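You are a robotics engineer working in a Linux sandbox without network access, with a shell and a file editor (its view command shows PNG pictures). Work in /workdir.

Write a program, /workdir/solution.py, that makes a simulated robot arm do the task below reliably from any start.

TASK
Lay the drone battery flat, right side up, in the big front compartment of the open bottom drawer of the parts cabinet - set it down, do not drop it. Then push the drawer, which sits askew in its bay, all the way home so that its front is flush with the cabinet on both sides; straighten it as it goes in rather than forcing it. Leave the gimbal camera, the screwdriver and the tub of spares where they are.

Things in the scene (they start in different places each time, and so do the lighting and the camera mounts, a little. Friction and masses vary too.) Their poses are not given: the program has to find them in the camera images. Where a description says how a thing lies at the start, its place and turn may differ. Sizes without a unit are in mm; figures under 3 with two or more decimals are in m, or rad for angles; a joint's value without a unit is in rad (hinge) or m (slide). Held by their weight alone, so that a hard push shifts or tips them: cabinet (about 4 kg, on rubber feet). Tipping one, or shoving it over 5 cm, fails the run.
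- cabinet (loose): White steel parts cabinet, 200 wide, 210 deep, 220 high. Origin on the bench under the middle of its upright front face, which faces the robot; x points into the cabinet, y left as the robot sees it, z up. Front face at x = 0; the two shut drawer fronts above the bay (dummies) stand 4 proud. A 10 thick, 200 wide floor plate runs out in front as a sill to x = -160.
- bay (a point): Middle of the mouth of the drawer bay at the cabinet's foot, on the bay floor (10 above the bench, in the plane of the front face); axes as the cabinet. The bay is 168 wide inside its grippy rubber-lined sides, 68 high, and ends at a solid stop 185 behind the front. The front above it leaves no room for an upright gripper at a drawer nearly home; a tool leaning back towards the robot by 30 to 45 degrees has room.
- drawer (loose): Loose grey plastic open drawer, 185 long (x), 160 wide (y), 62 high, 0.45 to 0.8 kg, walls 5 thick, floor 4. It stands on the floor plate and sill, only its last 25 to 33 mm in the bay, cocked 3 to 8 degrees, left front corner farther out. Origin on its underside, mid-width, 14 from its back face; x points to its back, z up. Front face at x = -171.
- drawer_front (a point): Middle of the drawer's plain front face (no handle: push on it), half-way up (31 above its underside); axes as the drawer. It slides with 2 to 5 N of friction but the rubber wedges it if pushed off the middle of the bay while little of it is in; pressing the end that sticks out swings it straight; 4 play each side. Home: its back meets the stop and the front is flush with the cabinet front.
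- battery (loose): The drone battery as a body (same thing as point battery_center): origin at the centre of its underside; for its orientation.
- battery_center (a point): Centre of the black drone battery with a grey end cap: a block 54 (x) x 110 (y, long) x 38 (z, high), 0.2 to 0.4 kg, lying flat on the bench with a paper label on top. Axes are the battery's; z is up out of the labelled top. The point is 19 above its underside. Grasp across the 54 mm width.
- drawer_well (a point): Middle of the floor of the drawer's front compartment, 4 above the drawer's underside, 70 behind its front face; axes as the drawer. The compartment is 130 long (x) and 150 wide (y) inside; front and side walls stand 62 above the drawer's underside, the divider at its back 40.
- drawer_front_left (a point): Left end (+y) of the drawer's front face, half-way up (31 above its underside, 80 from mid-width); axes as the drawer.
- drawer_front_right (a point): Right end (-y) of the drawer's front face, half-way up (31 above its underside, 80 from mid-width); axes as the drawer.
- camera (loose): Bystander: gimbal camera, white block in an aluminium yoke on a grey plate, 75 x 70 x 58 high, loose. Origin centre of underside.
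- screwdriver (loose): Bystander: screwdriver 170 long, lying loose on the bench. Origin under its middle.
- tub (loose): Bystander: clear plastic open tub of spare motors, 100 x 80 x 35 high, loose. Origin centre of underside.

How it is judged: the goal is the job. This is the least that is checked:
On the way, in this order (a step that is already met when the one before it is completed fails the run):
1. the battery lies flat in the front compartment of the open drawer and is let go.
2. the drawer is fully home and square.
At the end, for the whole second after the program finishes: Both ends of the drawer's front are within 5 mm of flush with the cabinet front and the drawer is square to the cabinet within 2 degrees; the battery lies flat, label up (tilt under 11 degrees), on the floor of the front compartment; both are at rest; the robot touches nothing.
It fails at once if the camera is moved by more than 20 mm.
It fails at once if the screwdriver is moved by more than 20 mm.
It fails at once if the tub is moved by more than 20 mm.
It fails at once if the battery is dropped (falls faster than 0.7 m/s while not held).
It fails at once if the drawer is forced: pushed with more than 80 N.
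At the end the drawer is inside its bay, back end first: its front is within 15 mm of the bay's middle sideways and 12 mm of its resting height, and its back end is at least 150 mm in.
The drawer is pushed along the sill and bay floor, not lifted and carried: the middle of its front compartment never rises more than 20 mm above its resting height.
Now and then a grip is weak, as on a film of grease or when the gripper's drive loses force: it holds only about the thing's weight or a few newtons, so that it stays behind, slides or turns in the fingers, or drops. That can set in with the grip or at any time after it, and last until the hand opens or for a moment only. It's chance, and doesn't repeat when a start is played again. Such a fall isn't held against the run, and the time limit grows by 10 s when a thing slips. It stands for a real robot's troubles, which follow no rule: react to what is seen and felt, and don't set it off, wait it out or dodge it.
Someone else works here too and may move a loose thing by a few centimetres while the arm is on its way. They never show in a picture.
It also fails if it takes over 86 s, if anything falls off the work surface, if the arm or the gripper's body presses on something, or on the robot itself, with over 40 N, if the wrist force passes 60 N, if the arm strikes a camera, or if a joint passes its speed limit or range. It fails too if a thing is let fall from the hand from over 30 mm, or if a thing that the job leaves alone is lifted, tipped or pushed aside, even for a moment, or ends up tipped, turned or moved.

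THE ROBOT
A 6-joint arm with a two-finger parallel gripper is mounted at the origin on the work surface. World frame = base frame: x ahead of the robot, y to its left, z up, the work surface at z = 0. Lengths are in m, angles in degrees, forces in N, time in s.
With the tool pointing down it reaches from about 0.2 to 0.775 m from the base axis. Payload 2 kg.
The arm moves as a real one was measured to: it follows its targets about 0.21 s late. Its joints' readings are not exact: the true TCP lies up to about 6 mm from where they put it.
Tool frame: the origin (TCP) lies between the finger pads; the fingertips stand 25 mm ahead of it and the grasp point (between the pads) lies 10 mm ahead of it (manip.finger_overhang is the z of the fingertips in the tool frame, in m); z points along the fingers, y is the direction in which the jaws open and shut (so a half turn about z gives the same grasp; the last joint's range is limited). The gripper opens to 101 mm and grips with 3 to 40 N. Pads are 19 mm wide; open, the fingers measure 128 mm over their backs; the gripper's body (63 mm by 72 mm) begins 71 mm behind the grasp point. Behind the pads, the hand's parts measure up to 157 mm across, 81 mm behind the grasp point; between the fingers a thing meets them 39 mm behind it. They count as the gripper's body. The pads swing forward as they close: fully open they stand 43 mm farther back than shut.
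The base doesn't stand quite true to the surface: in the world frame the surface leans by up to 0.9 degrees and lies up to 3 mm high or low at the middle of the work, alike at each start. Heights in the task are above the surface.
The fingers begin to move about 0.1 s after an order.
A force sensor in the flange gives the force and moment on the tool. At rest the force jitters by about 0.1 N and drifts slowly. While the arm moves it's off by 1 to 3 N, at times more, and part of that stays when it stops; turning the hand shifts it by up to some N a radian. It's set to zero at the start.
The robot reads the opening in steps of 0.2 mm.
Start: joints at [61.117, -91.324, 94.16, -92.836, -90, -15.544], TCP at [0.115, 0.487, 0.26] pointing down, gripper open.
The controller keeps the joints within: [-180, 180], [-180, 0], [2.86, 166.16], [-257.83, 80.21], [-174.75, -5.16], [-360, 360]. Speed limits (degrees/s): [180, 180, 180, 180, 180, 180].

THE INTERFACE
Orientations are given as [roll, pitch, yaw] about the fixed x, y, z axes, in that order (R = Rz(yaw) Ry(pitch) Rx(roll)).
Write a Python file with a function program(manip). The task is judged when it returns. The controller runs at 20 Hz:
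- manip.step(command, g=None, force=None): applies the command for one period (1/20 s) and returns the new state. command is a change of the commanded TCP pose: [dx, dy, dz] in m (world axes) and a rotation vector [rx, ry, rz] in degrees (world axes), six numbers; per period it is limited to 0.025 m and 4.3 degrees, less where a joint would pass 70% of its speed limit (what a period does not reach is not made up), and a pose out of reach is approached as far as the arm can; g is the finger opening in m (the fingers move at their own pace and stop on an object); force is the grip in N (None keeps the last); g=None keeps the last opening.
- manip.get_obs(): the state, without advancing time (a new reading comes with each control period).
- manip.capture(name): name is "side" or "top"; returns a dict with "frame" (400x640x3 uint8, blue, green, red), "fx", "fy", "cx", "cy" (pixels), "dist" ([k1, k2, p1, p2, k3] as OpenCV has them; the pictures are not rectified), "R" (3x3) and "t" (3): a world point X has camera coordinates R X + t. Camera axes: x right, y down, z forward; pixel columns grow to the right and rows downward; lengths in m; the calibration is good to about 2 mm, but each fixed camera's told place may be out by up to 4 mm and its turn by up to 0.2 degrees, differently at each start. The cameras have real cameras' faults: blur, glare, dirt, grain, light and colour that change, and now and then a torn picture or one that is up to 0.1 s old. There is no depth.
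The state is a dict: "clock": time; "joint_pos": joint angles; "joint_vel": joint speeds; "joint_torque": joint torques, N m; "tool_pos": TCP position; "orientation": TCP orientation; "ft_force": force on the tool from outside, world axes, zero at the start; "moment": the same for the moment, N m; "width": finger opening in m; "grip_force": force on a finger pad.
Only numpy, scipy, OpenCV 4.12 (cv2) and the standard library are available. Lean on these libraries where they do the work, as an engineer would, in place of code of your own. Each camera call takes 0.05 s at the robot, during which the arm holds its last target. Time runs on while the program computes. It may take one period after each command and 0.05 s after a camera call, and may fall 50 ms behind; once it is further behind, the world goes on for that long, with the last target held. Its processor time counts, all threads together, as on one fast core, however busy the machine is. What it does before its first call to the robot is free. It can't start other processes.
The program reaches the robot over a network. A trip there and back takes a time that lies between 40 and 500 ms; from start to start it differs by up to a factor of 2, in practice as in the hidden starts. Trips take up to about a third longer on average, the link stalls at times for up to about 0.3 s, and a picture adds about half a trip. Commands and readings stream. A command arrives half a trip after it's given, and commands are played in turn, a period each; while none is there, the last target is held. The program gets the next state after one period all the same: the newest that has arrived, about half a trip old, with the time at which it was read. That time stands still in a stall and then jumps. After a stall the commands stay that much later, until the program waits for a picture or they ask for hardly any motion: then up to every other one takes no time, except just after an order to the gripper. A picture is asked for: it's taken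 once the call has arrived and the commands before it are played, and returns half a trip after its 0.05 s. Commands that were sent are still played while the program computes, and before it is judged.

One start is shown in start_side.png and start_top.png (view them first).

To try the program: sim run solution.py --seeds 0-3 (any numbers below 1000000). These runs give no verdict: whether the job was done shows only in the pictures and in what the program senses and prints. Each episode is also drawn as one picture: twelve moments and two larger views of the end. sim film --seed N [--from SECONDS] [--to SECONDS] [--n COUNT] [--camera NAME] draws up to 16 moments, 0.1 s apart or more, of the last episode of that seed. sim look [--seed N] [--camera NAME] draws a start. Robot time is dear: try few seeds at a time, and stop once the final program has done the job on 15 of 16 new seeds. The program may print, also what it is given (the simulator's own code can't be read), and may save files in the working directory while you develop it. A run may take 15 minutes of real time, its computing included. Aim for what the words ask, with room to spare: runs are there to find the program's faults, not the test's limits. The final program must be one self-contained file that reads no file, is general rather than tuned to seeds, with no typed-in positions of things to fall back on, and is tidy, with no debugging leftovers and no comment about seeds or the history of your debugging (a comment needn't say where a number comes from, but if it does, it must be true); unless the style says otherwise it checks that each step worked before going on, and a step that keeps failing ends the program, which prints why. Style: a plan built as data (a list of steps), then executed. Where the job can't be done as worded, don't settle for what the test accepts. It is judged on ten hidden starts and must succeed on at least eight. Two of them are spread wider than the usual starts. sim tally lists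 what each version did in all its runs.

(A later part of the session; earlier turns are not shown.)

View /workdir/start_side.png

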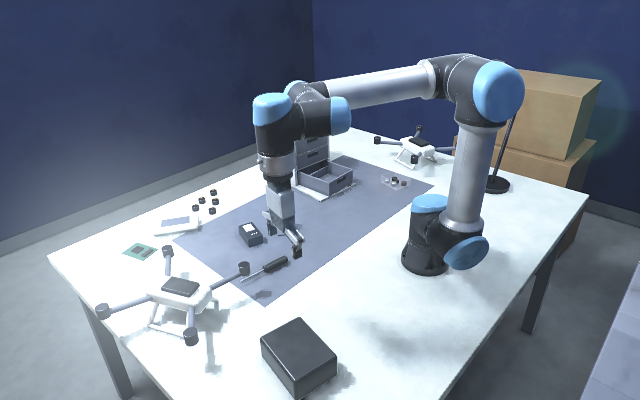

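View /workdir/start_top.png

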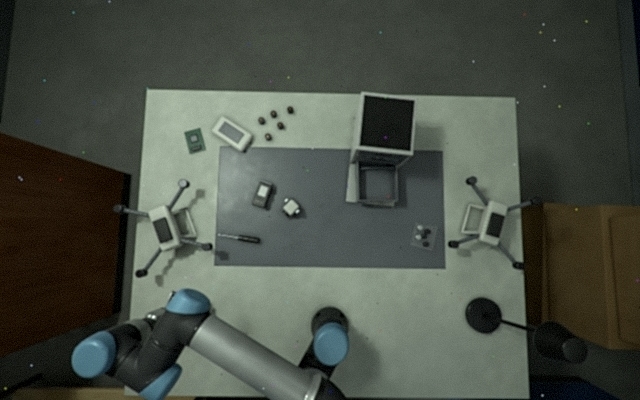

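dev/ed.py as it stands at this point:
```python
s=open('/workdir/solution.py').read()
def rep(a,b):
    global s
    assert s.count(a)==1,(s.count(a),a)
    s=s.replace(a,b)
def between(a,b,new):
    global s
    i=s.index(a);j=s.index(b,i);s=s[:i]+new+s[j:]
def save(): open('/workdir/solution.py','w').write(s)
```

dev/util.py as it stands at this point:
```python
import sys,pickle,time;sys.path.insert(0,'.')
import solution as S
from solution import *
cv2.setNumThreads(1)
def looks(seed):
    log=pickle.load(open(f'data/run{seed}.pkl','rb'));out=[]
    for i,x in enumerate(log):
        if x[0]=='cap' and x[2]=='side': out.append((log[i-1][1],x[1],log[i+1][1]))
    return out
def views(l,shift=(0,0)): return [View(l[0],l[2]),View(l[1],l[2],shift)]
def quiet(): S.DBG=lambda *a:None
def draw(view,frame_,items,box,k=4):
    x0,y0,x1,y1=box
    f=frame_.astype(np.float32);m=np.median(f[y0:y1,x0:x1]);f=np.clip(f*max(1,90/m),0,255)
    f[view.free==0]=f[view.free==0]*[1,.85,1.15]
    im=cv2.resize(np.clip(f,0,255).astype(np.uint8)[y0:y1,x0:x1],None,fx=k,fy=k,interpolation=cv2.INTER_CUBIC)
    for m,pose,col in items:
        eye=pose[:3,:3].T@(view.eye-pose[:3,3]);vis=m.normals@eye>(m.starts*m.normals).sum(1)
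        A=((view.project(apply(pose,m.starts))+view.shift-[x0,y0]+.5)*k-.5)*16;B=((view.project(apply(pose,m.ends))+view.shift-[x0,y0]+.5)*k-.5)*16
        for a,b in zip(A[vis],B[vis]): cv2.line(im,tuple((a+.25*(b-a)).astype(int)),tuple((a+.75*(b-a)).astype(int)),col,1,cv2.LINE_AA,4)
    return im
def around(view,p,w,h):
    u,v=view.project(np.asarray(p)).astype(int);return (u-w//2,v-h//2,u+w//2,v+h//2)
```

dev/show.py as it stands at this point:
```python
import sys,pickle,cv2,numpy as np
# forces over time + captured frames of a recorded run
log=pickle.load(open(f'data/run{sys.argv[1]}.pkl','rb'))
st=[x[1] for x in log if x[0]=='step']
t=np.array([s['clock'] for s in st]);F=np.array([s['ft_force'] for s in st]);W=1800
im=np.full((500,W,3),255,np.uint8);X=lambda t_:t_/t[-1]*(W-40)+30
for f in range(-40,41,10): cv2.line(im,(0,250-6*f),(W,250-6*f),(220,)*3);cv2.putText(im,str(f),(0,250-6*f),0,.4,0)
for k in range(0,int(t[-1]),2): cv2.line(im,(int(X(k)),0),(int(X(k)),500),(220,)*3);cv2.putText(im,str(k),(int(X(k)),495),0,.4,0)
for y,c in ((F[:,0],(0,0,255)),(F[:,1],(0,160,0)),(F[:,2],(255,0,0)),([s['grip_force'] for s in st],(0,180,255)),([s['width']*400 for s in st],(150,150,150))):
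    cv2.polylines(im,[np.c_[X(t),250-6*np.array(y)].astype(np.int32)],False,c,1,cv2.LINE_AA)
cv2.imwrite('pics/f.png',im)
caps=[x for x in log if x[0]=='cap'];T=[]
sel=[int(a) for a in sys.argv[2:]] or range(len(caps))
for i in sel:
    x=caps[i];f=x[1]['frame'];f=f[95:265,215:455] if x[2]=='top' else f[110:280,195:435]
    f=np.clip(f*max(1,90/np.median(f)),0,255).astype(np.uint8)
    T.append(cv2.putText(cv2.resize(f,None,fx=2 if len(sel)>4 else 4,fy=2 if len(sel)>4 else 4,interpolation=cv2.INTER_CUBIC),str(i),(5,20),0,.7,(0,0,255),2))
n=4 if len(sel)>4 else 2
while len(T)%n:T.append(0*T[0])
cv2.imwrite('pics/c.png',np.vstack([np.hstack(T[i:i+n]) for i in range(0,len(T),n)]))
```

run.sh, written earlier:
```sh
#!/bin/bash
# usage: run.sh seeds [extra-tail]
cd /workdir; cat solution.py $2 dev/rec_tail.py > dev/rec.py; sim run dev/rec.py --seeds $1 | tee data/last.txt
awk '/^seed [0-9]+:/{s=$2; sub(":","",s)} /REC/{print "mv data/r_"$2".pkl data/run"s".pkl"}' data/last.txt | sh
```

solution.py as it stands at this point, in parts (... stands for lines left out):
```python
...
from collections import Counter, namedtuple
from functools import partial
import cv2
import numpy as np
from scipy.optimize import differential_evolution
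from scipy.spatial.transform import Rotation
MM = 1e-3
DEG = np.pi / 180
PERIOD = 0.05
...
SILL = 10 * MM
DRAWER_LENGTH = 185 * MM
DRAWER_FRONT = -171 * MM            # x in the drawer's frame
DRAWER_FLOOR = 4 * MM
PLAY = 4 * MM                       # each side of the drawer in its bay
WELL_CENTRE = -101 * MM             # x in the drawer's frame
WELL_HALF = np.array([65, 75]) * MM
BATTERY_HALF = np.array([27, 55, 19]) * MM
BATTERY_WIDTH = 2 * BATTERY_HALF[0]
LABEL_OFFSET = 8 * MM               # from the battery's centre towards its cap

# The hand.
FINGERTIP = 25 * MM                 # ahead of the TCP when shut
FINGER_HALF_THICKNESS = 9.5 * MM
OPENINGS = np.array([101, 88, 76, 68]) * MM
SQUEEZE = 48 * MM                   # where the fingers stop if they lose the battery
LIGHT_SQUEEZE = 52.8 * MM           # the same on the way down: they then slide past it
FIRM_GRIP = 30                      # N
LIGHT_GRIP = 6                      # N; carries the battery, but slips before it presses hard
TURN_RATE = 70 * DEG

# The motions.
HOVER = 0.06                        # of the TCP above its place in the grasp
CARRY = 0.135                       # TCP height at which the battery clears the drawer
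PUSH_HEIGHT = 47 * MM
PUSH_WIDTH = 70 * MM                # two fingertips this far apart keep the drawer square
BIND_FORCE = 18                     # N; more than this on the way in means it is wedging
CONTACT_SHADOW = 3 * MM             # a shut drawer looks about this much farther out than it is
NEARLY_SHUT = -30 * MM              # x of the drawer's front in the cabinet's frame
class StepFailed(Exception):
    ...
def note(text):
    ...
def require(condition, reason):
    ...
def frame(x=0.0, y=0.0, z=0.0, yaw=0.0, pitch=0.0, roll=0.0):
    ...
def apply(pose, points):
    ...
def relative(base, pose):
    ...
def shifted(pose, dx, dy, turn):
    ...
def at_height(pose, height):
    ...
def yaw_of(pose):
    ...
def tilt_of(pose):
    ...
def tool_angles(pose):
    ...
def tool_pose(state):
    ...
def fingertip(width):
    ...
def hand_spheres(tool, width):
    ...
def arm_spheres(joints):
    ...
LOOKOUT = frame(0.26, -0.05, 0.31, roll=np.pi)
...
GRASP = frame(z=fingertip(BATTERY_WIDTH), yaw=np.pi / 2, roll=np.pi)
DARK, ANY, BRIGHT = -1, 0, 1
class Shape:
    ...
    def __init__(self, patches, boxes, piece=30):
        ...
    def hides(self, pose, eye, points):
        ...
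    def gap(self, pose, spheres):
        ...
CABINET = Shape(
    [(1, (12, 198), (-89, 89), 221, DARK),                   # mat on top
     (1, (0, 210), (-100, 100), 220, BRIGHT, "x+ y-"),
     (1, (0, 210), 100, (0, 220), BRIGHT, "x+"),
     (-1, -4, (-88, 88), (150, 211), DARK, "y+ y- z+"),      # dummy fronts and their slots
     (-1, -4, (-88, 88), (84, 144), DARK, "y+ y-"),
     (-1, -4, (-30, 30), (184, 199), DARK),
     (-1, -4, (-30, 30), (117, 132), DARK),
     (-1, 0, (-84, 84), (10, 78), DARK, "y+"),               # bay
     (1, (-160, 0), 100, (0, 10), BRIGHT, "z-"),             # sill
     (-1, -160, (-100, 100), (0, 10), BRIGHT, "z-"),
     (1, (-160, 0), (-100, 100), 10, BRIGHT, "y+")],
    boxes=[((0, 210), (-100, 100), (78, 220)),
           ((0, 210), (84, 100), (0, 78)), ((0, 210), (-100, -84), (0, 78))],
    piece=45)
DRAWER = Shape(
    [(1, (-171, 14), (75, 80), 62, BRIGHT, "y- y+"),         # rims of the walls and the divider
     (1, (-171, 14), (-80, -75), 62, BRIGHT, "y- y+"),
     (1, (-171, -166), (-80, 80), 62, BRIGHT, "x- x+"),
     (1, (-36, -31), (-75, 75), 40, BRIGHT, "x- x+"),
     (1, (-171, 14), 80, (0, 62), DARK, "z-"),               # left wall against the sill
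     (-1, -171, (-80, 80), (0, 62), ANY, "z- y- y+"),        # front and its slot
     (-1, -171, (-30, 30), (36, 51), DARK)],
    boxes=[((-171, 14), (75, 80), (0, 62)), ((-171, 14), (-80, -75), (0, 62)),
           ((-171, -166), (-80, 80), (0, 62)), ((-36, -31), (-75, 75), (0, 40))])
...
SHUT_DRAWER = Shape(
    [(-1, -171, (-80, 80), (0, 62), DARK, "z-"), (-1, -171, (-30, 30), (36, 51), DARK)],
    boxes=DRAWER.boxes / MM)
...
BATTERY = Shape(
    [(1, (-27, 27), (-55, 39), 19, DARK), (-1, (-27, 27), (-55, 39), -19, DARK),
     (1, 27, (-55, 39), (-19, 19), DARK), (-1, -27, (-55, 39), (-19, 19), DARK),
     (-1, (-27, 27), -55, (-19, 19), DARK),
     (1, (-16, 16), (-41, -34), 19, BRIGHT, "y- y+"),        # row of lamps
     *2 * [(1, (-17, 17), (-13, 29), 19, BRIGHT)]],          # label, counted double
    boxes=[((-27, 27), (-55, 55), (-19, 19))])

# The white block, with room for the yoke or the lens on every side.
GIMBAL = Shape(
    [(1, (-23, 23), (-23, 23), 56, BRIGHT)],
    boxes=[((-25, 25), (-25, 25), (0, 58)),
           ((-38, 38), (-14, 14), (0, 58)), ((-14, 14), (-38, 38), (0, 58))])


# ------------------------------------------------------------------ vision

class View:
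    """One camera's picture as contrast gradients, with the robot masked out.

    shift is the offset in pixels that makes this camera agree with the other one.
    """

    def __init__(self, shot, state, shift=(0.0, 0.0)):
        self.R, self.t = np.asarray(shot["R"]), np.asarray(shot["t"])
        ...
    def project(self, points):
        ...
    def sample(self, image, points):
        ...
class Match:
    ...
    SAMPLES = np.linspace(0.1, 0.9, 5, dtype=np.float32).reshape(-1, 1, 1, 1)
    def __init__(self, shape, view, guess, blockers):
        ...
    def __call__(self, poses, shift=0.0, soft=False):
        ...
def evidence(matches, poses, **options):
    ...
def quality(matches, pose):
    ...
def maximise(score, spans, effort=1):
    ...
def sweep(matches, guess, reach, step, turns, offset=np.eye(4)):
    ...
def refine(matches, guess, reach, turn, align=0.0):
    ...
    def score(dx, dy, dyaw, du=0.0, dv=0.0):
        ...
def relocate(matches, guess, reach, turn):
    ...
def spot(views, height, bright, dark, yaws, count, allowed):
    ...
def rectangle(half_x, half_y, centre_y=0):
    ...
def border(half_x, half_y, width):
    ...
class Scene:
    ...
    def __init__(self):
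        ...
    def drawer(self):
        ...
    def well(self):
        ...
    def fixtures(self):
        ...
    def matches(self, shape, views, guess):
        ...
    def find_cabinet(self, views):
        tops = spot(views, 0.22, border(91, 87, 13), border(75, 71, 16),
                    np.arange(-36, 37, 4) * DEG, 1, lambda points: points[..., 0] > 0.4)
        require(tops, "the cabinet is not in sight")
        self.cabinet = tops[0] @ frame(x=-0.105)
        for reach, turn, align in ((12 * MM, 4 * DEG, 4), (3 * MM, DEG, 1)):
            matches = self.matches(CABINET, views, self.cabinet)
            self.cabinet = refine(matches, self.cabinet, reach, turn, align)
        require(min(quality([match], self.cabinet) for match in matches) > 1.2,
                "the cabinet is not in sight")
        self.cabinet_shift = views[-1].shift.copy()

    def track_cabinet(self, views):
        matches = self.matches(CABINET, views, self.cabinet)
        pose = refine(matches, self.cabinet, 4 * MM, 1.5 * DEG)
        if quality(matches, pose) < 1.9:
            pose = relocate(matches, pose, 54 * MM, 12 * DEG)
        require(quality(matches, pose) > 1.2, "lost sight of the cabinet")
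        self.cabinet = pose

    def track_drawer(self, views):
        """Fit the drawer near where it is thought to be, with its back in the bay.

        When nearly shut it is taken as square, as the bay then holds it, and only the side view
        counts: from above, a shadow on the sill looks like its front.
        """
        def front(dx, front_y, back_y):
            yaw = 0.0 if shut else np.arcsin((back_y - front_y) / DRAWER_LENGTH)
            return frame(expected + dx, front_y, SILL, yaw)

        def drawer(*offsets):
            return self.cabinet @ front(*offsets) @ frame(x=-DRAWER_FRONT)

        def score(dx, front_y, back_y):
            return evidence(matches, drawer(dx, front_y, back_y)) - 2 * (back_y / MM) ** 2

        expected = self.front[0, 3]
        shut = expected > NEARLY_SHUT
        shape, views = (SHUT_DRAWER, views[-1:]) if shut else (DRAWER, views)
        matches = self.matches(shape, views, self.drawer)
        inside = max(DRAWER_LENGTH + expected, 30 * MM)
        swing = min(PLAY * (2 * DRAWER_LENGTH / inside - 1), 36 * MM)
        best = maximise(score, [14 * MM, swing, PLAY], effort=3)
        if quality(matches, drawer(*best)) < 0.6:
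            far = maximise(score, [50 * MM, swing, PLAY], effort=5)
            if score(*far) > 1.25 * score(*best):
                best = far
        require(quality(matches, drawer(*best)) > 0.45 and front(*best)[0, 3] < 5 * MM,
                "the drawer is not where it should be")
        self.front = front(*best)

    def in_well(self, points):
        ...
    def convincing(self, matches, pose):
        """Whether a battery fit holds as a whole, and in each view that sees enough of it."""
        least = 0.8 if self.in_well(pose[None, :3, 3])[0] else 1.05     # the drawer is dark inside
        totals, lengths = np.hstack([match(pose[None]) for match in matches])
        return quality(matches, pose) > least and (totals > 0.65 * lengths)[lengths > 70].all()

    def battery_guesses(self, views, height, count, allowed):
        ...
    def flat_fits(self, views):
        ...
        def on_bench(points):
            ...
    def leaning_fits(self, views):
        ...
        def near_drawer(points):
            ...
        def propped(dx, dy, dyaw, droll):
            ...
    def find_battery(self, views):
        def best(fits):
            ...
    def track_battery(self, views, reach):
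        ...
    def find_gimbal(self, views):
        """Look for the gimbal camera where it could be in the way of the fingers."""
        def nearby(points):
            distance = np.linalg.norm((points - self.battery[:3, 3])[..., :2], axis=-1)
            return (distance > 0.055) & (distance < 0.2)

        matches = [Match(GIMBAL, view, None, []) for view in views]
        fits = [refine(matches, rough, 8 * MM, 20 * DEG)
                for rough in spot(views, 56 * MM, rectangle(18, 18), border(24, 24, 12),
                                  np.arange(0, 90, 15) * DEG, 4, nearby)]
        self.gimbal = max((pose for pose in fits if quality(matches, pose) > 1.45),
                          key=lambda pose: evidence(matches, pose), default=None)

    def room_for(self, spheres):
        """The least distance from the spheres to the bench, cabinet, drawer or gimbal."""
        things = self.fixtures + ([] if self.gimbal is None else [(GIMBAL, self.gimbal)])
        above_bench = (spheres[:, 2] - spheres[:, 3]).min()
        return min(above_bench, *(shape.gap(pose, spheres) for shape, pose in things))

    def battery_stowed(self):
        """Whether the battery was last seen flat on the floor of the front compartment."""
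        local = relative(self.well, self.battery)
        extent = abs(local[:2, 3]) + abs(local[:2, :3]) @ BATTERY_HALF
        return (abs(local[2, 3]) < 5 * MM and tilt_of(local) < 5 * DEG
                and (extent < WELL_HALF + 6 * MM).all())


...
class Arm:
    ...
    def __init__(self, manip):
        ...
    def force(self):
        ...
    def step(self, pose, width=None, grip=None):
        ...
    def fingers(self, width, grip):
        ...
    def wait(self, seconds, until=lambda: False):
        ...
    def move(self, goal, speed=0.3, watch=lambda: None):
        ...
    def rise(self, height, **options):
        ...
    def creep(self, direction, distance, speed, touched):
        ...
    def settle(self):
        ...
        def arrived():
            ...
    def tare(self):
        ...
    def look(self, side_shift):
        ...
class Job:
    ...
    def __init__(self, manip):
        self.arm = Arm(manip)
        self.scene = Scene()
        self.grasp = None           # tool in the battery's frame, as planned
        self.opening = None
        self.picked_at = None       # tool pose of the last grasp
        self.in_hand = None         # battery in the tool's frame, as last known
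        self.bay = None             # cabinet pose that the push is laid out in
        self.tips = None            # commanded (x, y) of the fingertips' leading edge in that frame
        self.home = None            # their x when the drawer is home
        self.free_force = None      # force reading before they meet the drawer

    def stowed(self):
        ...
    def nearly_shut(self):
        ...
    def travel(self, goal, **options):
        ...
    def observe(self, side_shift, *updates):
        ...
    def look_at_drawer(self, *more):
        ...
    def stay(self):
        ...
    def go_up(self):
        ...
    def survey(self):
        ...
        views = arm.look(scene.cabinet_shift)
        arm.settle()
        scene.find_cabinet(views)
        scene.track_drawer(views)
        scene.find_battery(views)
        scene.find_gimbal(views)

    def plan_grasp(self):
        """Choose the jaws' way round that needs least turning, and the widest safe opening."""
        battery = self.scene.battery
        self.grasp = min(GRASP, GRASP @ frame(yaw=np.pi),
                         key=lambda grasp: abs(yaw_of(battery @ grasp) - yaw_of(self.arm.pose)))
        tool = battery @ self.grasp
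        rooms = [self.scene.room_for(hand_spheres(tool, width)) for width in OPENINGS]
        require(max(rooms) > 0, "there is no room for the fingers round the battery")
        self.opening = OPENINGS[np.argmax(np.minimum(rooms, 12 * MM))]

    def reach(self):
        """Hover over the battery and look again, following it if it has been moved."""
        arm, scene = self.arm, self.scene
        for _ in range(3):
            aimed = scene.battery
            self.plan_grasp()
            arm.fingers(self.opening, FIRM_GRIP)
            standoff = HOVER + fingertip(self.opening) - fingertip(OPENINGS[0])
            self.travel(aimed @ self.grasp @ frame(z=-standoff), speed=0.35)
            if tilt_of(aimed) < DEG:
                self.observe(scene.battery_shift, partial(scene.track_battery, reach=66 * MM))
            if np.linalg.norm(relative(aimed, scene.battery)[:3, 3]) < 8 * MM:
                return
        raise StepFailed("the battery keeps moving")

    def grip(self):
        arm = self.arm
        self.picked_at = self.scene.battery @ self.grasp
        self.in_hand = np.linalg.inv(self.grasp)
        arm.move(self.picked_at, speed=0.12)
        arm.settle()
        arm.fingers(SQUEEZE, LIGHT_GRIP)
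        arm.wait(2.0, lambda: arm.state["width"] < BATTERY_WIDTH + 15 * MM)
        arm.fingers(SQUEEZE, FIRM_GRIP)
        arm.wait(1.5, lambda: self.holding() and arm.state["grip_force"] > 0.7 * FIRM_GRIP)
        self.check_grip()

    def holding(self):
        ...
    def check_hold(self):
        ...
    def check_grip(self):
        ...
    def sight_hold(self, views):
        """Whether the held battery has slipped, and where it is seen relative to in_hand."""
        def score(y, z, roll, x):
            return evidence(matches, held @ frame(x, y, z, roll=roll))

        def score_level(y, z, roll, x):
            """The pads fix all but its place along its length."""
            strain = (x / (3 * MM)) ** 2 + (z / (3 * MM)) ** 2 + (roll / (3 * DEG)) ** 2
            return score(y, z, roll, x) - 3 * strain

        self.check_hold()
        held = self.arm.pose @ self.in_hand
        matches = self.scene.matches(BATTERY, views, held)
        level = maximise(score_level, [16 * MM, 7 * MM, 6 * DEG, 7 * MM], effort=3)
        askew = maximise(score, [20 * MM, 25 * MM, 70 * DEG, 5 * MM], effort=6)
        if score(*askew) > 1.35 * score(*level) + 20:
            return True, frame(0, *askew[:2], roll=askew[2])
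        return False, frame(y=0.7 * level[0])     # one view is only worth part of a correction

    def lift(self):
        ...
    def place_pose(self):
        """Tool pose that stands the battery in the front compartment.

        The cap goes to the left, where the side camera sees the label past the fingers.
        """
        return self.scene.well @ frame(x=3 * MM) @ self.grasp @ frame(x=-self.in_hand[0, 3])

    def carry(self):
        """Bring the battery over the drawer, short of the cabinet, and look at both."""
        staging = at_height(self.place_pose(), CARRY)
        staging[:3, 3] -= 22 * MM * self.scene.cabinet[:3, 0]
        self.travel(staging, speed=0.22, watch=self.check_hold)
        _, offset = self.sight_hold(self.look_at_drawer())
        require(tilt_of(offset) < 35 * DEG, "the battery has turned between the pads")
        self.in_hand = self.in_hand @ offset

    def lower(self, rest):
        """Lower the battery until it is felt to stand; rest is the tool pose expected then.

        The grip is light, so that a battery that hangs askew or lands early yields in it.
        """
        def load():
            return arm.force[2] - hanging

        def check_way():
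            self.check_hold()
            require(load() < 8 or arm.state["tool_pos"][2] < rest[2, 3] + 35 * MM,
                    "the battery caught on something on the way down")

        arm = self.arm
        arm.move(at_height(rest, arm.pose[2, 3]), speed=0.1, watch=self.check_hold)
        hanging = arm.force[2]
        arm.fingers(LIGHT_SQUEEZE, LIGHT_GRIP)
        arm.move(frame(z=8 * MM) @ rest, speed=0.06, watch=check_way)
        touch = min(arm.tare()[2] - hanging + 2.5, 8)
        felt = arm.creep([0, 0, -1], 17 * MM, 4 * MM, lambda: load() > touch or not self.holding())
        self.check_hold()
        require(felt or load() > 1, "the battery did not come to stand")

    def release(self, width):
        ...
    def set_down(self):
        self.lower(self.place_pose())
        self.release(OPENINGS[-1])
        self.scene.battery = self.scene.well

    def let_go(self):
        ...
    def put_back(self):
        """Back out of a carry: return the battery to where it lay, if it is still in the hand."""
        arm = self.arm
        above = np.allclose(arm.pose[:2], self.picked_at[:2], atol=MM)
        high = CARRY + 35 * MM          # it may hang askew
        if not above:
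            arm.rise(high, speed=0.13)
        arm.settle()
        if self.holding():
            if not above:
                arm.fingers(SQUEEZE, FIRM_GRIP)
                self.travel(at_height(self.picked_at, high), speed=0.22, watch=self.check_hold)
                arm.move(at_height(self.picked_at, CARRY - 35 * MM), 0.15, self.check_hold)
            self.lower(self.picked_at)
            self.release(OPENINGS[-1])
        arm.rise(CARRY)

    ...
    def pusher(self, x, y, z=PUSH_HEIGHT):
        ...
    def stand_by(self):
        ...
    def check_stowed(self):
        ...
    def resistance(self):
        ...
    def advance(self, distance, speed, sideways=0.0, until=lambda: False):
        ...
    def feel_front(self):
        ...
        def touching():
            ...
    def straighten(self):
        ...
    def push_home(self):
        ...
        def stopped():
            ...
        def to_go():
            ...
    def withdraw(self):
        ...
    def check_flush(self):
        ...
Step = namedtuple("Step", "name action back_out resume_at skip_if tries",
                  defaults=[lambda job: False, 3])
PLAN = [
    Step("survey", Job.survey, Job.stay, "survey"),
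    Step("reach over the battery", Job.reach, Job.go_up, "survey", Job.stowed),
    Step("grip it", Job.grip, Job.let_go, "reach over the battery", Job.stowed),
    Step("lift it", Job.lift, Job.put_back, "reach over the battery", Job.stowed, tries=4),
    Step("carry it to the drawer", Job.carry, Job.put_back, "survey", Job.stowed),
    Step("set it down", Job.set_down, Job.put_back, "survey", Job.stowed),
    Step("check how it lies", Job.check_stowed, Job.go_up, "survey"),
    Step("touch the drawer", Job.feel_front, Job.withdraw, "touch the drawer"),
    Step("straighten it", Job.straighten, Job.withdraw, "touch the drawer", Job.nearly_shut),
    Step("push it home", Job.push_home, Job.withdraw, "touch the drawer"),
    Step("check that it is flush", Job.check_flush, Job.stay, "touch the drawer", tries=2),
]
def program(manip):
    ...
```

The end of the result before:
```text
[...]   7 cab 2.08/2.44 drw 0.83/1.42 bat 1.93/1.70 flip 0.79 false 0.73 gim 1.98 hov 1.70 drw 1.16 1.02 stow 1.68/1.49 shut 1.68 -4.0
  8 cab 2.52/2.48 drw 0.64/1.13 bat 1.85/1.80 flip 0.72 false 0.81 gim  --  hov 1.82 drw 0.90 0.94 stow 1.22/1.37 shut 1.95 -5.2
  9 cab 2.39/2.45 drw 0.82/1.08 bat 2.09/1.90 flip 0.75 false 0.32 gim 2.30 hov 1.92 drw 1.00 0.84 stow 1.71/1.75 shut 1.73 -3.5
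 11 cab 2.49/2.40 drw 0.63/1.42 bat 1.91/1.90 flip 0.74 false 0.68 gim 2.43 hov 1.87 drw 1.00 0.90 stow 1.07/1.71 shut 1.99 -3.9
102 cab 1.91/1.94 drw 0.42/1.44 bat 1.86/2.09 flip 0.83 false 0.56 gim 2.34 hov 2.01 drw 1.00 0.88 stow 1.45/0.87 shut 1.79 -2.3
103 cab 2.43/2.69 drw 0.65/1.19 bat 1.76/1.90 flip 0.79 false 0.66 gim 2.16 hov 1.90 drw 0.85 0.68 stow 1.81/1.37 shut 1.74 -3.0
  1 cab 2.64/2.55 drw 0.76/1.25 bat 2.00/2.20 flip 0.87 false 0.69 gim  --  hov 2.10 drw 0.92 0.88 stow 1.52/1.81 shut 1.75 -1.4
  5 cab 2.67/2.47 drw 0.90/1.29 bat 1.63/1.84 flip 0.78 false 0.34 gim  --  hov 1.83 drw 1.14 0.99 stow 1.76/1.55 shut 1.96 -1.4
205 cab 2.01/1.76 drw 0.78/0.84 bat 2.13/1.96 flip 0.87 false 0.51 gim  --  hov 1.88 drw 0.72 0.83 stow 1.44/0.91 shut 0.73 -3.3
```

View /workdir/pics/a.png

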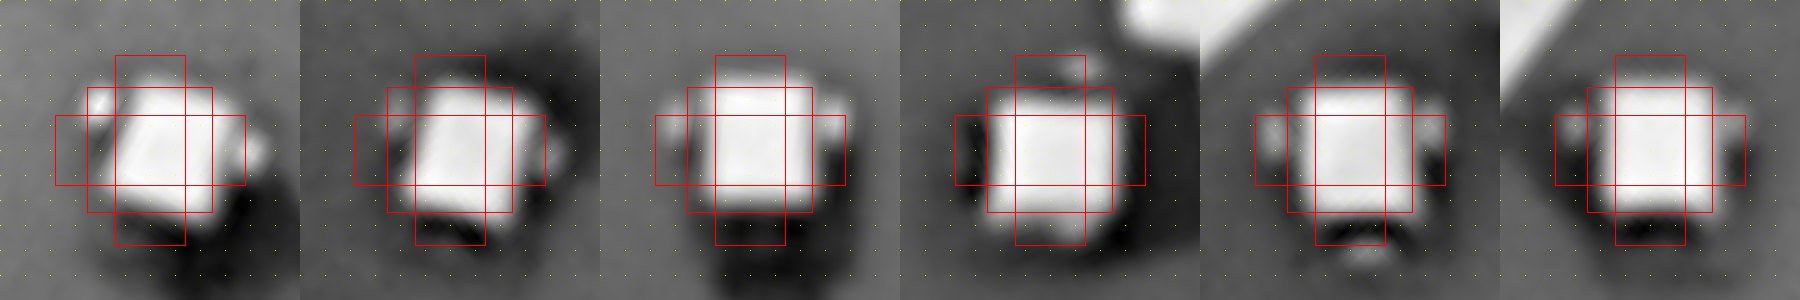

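```bash
cd /workdir/dev; python3 - <<'E'
from ed import *
between("# The white block, with room","\n\n\n# ------------------------------------------------------------------ vision",'''# Only the top of its white block; to keep clear of it, it is taken as a cylinder.
GIMBAL = Shape([(1, (-25, 25), (-21, 21), 56, BRIGHT)], boxes=[])''')
rep("LABEL_OFFSET = 8 * MM ","GIMBAL_RADIUS = 40 * MM\nGIMBAL_HEIGHT = 58 * MM\nLABEL_OFFSET = 8 * MM ")
rep("""GIMBAL_RADIUS = 40 * MM
GIMBAL_HEIGHT = 58 * MM
LABEL_OFFSET = 8 * MM               # from the battery's centre towards its cap
""","""LABEL_OFFSET = 8 * MM               # from the battery's centre towards its cap
GIMBAL_RADIUS = 40 * MM
GIMBAL_HEIGHT = 58 * MM
""")
rep("""rectangle(18, 18), border(24, 24, 12),
                                  np.arange(0, 90, 15) * DEG""","""rectangle(22, 18), border(27, 23, 12),
                                  np.arange(0, 180, 15) * DEG""")
between("        things = self.fixtures + (","    def battery_stowed(",'''        centres, radii = spheres[:, :3], spheres[:, 3]
        gaps = [(centres[:, 2] - radii).min()]
        gaps += [shape.gap(pose, spheres) for shape, pose in self.fixtures]
        if self.gimbal is not None:
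            beside = np.linalg.norm(centres[:, :2] - self.gimbal[:2, 3], axis=1) - GIMBAL_RADIUS
            above = centres[:, 2] - GIMBAL_HEIGHT
            gaps.append((np.hypot(beside.clip(0), above.clip(0)) - radii).min())
        return min(gaps)

''')
rep("OPENINGS = np.array([101, 88, 76, 68]) * MM\n","OPEN = 101 * MM\nRELEASE = 68 * MM                   # leaves room for the fingers inside the drawer\n")
between("    def plan_grasp(","    def reach(",'''    def plan_grasp(self):
        """Choose the grasp and the opening that leave most room on both sides of the fingers.

        With room to spare, that is a wide opening at the battery's middle. The jaws go the way
        round that needs least turning.
        """
        battery = self.scene.battery
        middle = min(GRASP, GRASP @ frame(yaw=np.pi),
                     key=lambda grasp: abs(yaw_of(battery @ grasp) - yaw_of(self.arm.pose)))
        options = []
        for offset in np.array([0, 12, -12, 24, -24, 36, -36]) * MM:
            grasp = frame(y=offset) @ middle
            room = np.inf
            for width in np.linspace(RELEASE, OPEN, 9):     # closing passes the narrower ones too
                room = min(room, self.scene.room_for(hand_spheres(battery @ grasp, width)))
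                margin = min(room, (width - BATTERY_WIDTH) / 2, 12 * MM)
                options.append((margin - 0.05 * abs(offset) + 0.01 * width, margin, grasp, width))
        _, margin, self.grasp, self.opening = max(options, key=lambda option: option[0])
        require(margin > 0, "there is no room for the fingers round the battery")

''')
rep("fingertip(OPENINGS[0])","fingertip(OPEN)")
s_=open('/workdir/solution.py').read()
import ed
ed.s=ed.s.replace("self.release(OPENINGS[-1])","self.release(RELEASE)")
rep("        self.grasp = None           # tool in the battery's frame, as planned\n","        self.grasp = None           # tool in the battery's frame\n")
rep("        self.in_hand = None         # battery in the tool's frame, as last known\n","")
rep("        self.in_hand = np.linalg.inv(self.grasp)\n","")
rep('"""Whether the held battery has slipped, and where it is seen relative to in_hand."""','"""Whether the held battery has slipped, and its pose relative to where it should be."""')
rep("held = self.arm.pose @ self.in_hand","held = self.arm.pose @ np.linalg.inv(self.grasp)")
rep("@ self.grasp @ frame(x=-self.in_hand[0, 3])","@ self.grasp")
rep("self.in_hand = self.in_hand @ offset","self.grasp = frame(y=-offset[1, 3]) @ self.grasp")
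rep("""        arm.fingers(LIGHT_SQUEEZE, LIGHT_GRIP)
""","""        lever = max(abs(self.grasp[1, 3]) - 10 * MM, 0)     # an off-centre grasp needs more
        arm.fingers(LIGHT_SQUEEZE - 0.1 * lever, LIGHT_GRIP + 250 * lever)
""")
rep("(totals > 0.65 * lengths)","(totals > 0.4 * lengths)")
rep("drawer(*best)) > 0.45 and","drawer(*best)) > 0.35 and")
rep("for match in matches) > 1.2,","for match in matches) > 1.0,")
rep("require(quality(matches, pose) > 1.2,","require(quality(matches, pose) > 1.0,")
save()
E
cd ..; grep -n "OPENINGS\|in_hand" solution.py; awk 'length>100{print FILENAME": "FNR}' solution.py; cat > dev/t14.py <<'E'
from util import *
class M:
    def __init__(s,o): s.o=o
    def get_obs(s): return s.o
for seed,k in [(2,0),(3,0),(6,0),(7,0),(9,0),(11,0),(102,0),(103,0),(203,0),(203,-1),(105,5)]:
    l=looks(seed)[k];j=Job(M(l[2]));s=j.scene;vs=views(l);s.find_cabinet(vs);s.track_drawer(vs);s.find_battery(vs);s.find_gimbal(vs);t=time.process_time();j.plan_grasp();t=time.process_time()-t
    print(seed,None if s.gimbal is None else (np.round(relative(s.battery,s.gimbal)[:2,3]*1e3),round(quality([Match(GIMBAL,v,None,[]) for v in vs],s.gimbal),2)),'offset',round(j.grasp[1,3]*1e3),'open',round(j.opening*1e3),'room',round(1e3*s.room_for(hand_spheres(s.battery@j.grasp,j.opening))),round(t,3))
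E
OMP_NUM_THREADS=1 python3 dev/t14.py; dev/run.sh 203; dev/run.sh 205 | grep -v " s: "; python3 dev/show.py 203; sim film --seed 203 --from 8 --to 14 --n 12
```

```text
2 (array([-144.,  -42.]), np.float64(2.41)) offset 0 open 101 room 48 0.012
3 (array([-39., 126.]), np.float64(2.38)) offset 0 open 101 room 51 0.011
6 (array([-160.,  -57.]), np.float64(2.47)) offset 0 open 101 room 51 0.011
7 (array([ -58., -190.]), np.float64(2.17)) offset 0 open 101 room 51 0.012
9 (array([  14., -156.]), np.float64(2.4)) offset 0 open 101 room 51 0.011
11 (array([-123.,  -22.]), np.float64(2.5)) offset 0 open 101 room 21 0.011
102 (array([161.,  25.]), np.float64(2.39)) offset 0 open 101 room 51 0.011
103 (array([-109.,  164.]), np.float64(2.34)) offset 0 open 101 room 51 0.011
203 (array([-99.,   3.]), np.float64(2.7)) offset -36 open 89 room 13 0.011
203 (array([-81., -10.]), np.float64(2.7)) offset 36 open 72 room 10 0.011
105 None offset 12 open 101 room 13 0.01
seed 203: ran (49.63 s, 2.18 s of it while the program computed)
  peaks (forces smoothed over 0.04 s; joint_speed as a share of its limit): {'wrist_N': 24.94, 'joint_speed': 0.52}; upsets: ['battery was moved 23 mm at 5.5 s']
  printed:
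      0.0 s: survey
      2.9 s: reach over the battery
      8.7 s: grip it
     11.4 s: lift it
     13.7 s: carry it to the drawer
     17.8 s: set it down
     24.6 s: check how it lies
             the battery lies (11, -3) mm from the middle of the compartment
     28.4 s: touch the drawer
     32.3 s: straighten it
     35.3 s: push it home
     44.1 s: check that it is flush
             the front stands out 0 mm
    Done: the battery lies in the drawer and the drawer is home.
    REC 50149
seed 203 drawn, picture: /workdir/pics/film_48_203.png
1 run
seed 205: ran (46.4 s, 2.37 s of it while the program computed)
  peaks (forces smoothed over 0.04 s; joint_speed as a share of its limit): {'wrist_N': 26.46, 'joint_speed': 0.52}; upsets: ['battery was moved 21 mm at 5.0 s']
  printed:
             the battery lies (6, -1) mm from the middle of the compartment
             the front stands out 1 mm
    Done: the battery lies in the drawer and the drawer is home.
    REC 61095
seed 205 drawn, picture: /workdir/pics/film_49_205.png
1 run
picture: /workdir/pics/part_1_203.png
```

```bash
cd /workdir; cp pics/f.png pics/f1.png; cat > dev/t15.py <<'E'
from util import *
L=looks(203);s=Scene();vs=views(L[0]);s.find_cabinet(vs);s.track_drawer(vs);s.find_battery(vs);s.find_gimbal(vs);g0=s.gimbal
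vs=views(L[-1],s.battery_shift);s.find_gimbal(vs);print('gimbal moved',np.round(relative(g0,s.gimbal)[:2,3]*1e3,1),yaw_of(relative(g0,s.gimbal))/DEG)
E
python3 dev/t15.py; python3 dev/show.py 203 5 7 9 10
```

View /workdir/pics/c.png

View /workdir/pics/f1.png

```text
gimbal moved [-0.1  0. ] -1.608944456962129
```

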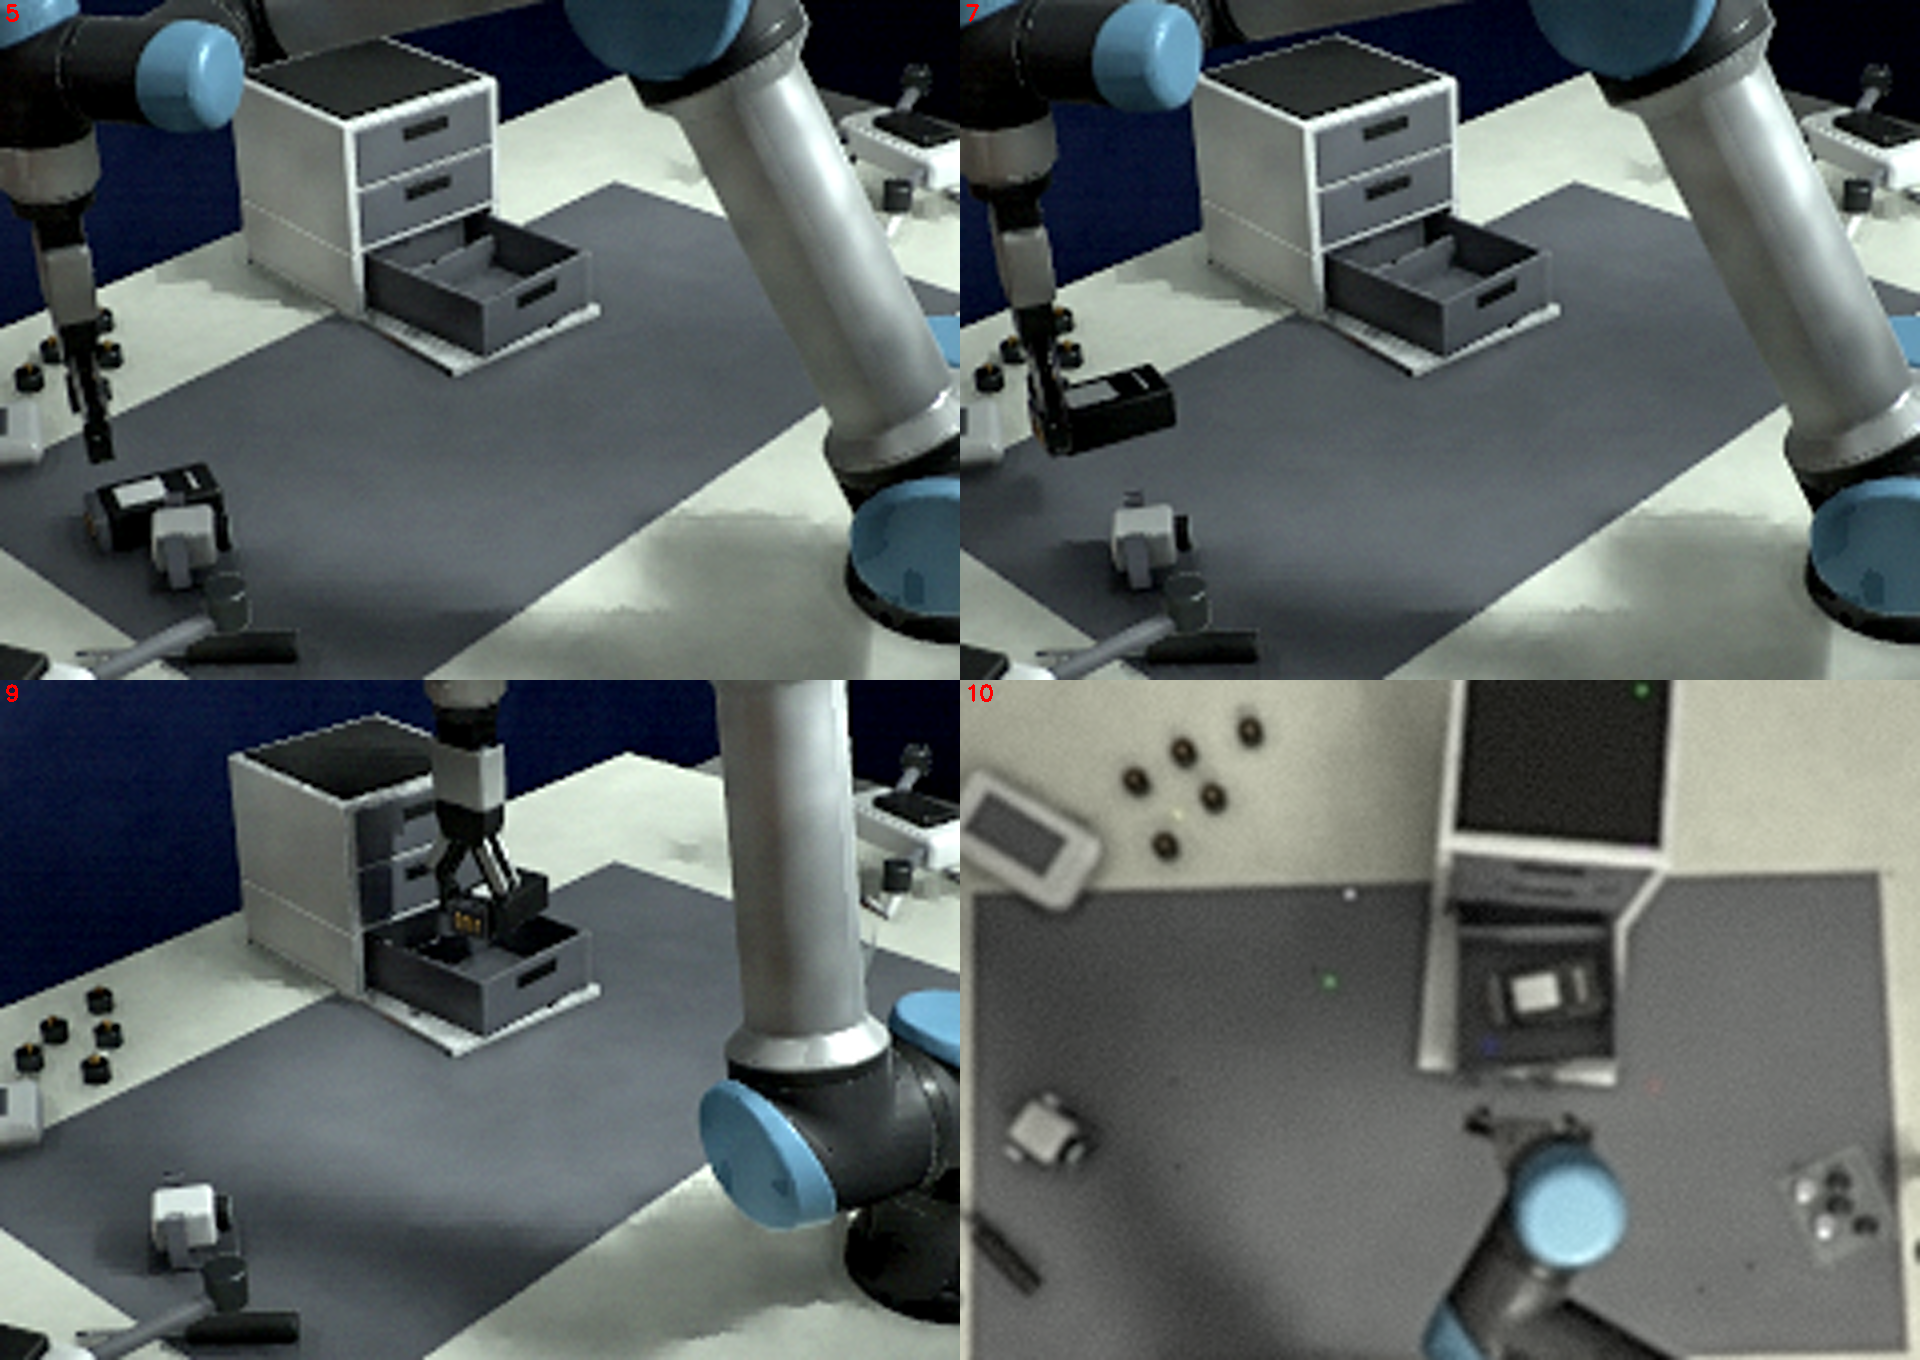

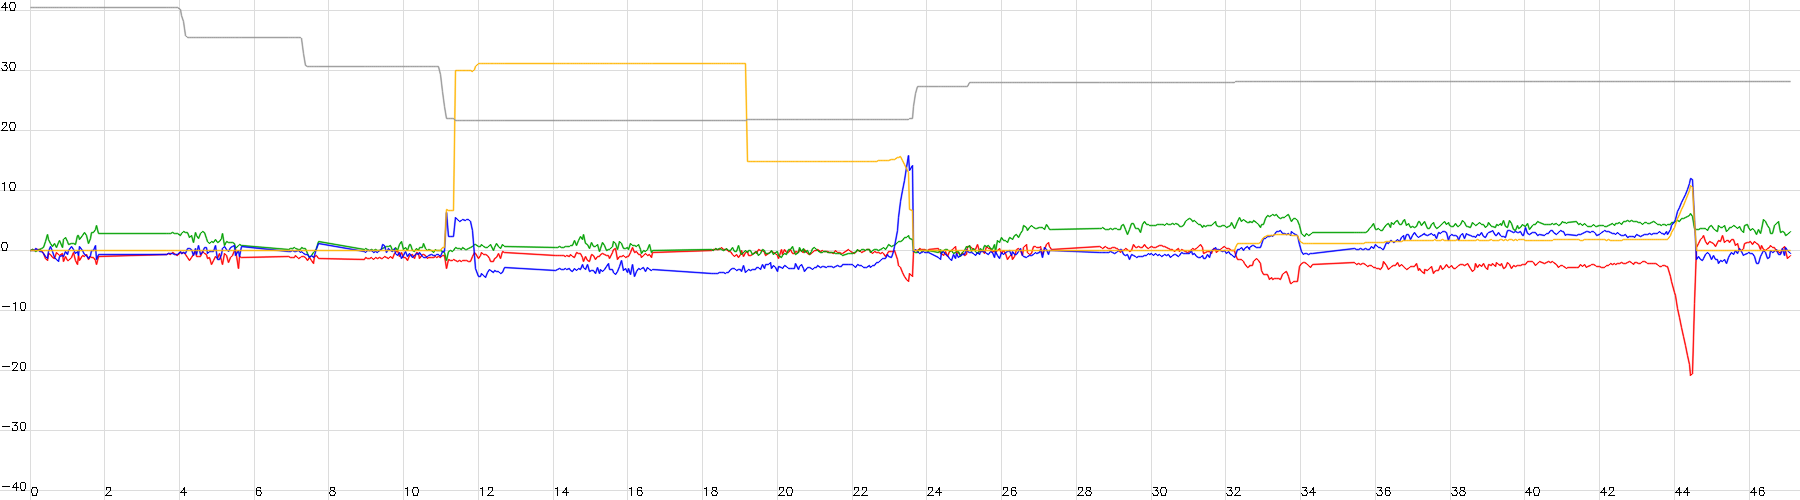

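```bash
cd /workdir; md5sum solution.py; F='survey$\|carry it\|set it down$\|check how\|straighten it$\|touch the drawer$\|push it home$\|printed\|drawn\|lift it$\|grip it$\|reach over the battery$\|flush$'; sim run solution.py --seeds 300-303 | tee data/fin0.txt | grep -v "$F"; sim run solution.py --seeds 304-307 | tee data/fin1.txt | grep -v "$F"; grep -h failed data/fin?.txt
```

```text
baeb5b200a5fbeb9cf95f3ae267ef5e4  solution.py
seed 300: ran (47.59 s, 2.1 s of it while the program computed)
  peaks (forces smoothed over 0.04 s; joint_speed as a share of its limit): {'wrist_N': 21.78, 'joint_speed': 0.52}; upsets: ['battery was moved 15 mm at 5.2 s']
             the battery lies (3, -1) mm from the middle of the compartment
             the front stands out 0 mm
    Done: the battery lies in the drawer and the drawer is home.
seed 301: ran (42.93 s, 6.11 s of it while the program computed)
  peaks (forces smoothed over 0.04 s; joint_speed as a share of its limit): {'wrist_N': 4.12, 'joint_speed': 0.52}; upsets: ['battery was moved 23 mm at 5.3 s']
             failed: the battery is not lying where it should
             failed: the battery is not in sight with its label up
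             failed: the battery is not in sight with its label up
             failed: the battery is not in sight with its label up
    Giving up: 'survey' failed 3 times; the battery is not in sight with its label up.
seed 302: ran (46.23 s, 2.1 s of it while the program computed)
  peaks (forces smoothed over 0.04 s; joint_speed as a share of its limit): {'wrist_N': 20.83, 'joint_speed': 0.51}; upsets: ['battery was moved 35 mm at 4.7 s']
             the battery lies (5, -5) mm from the middle of the compartment
             the front stands out 2 mm
    Done: the battery lies in the drawer and the drawer is home.
seed 303: ran (45.08 s, 1.89 s of it while the program computed)
  peaks (forces smoothed over 0.04 s; joint_speed as a share of its limit): {'wrist_N': 25.32, 'joint_speed': 0.52}
             the battery lies (6, -1) mm from the middle of the compartment
             the front stands out 2 mm
    Done: the battery lies in the drawer and the drawer is home.
4 run
seed 304: ran (49.27 s, 1.86 s of it while the program computed)
  peaks (forces smoothed over 0.04 s; joint_speed as a share of its limit): {'wrist_N': 24.31, 'joint_speed': 0.52}
             the battery lies (4, 1) mm from the middle of the compartment
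             the front stands out 0 mm
    Done: the battery lies in the drawer and the drawer is home.
seed 305: ran (52.22 s, 2.06 s of it while the program computed)
  peaks (forces smoothed over 0.04 s; joint_speed as a share of its limit): {'wrist_N': 28.54, 'joint_speed': 0.52}; upsets: ['battery was moved 32 mm at 5.4 s']
             the battery lies (4, -7) mm from the middle of the compartment
             the front stands out -1 mm
    Done: the battery lies in the drawer and the drawer is home.
seed 306: ran (52.84 s, 2.1 s of it while the program computed)
  peaks (forces smoothed over 0.04 s; joint_speed as a share of its limit): {'wrist_N': 23.38, 'joint_speed': 0.52}; upsets: ['battery was moved 31 mm at 5.5 s']
             the battery lies (3, -3) mm from the middle of the compartment
             the front stands out 0 mm
    Done: the battery lies in the drawer and the drawer is home.
seed 307: ran (47.75 s, 1.94 s of it while the program computed)
  peaks (forces smoothed over 0.04 s; joint_speed as a share of its limit): {'wrist_N': 21.8, 'joint_speed': 0.61}
             the battery lies (3, 3) mm from the middle of the compartment
             the front stands out 0 mm
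    Done: the battery lies in the drawer and the drawer is home.
4 run
             failed: the battery is not lying where it should
             failed: the battery is not in sight with its label up
             failed: the battery is not in sight with its label up
             failed: the battery is not in sight with its label up
    Giving up: 'survey' failed 3 times; the battery is not in sight with its label up.
```

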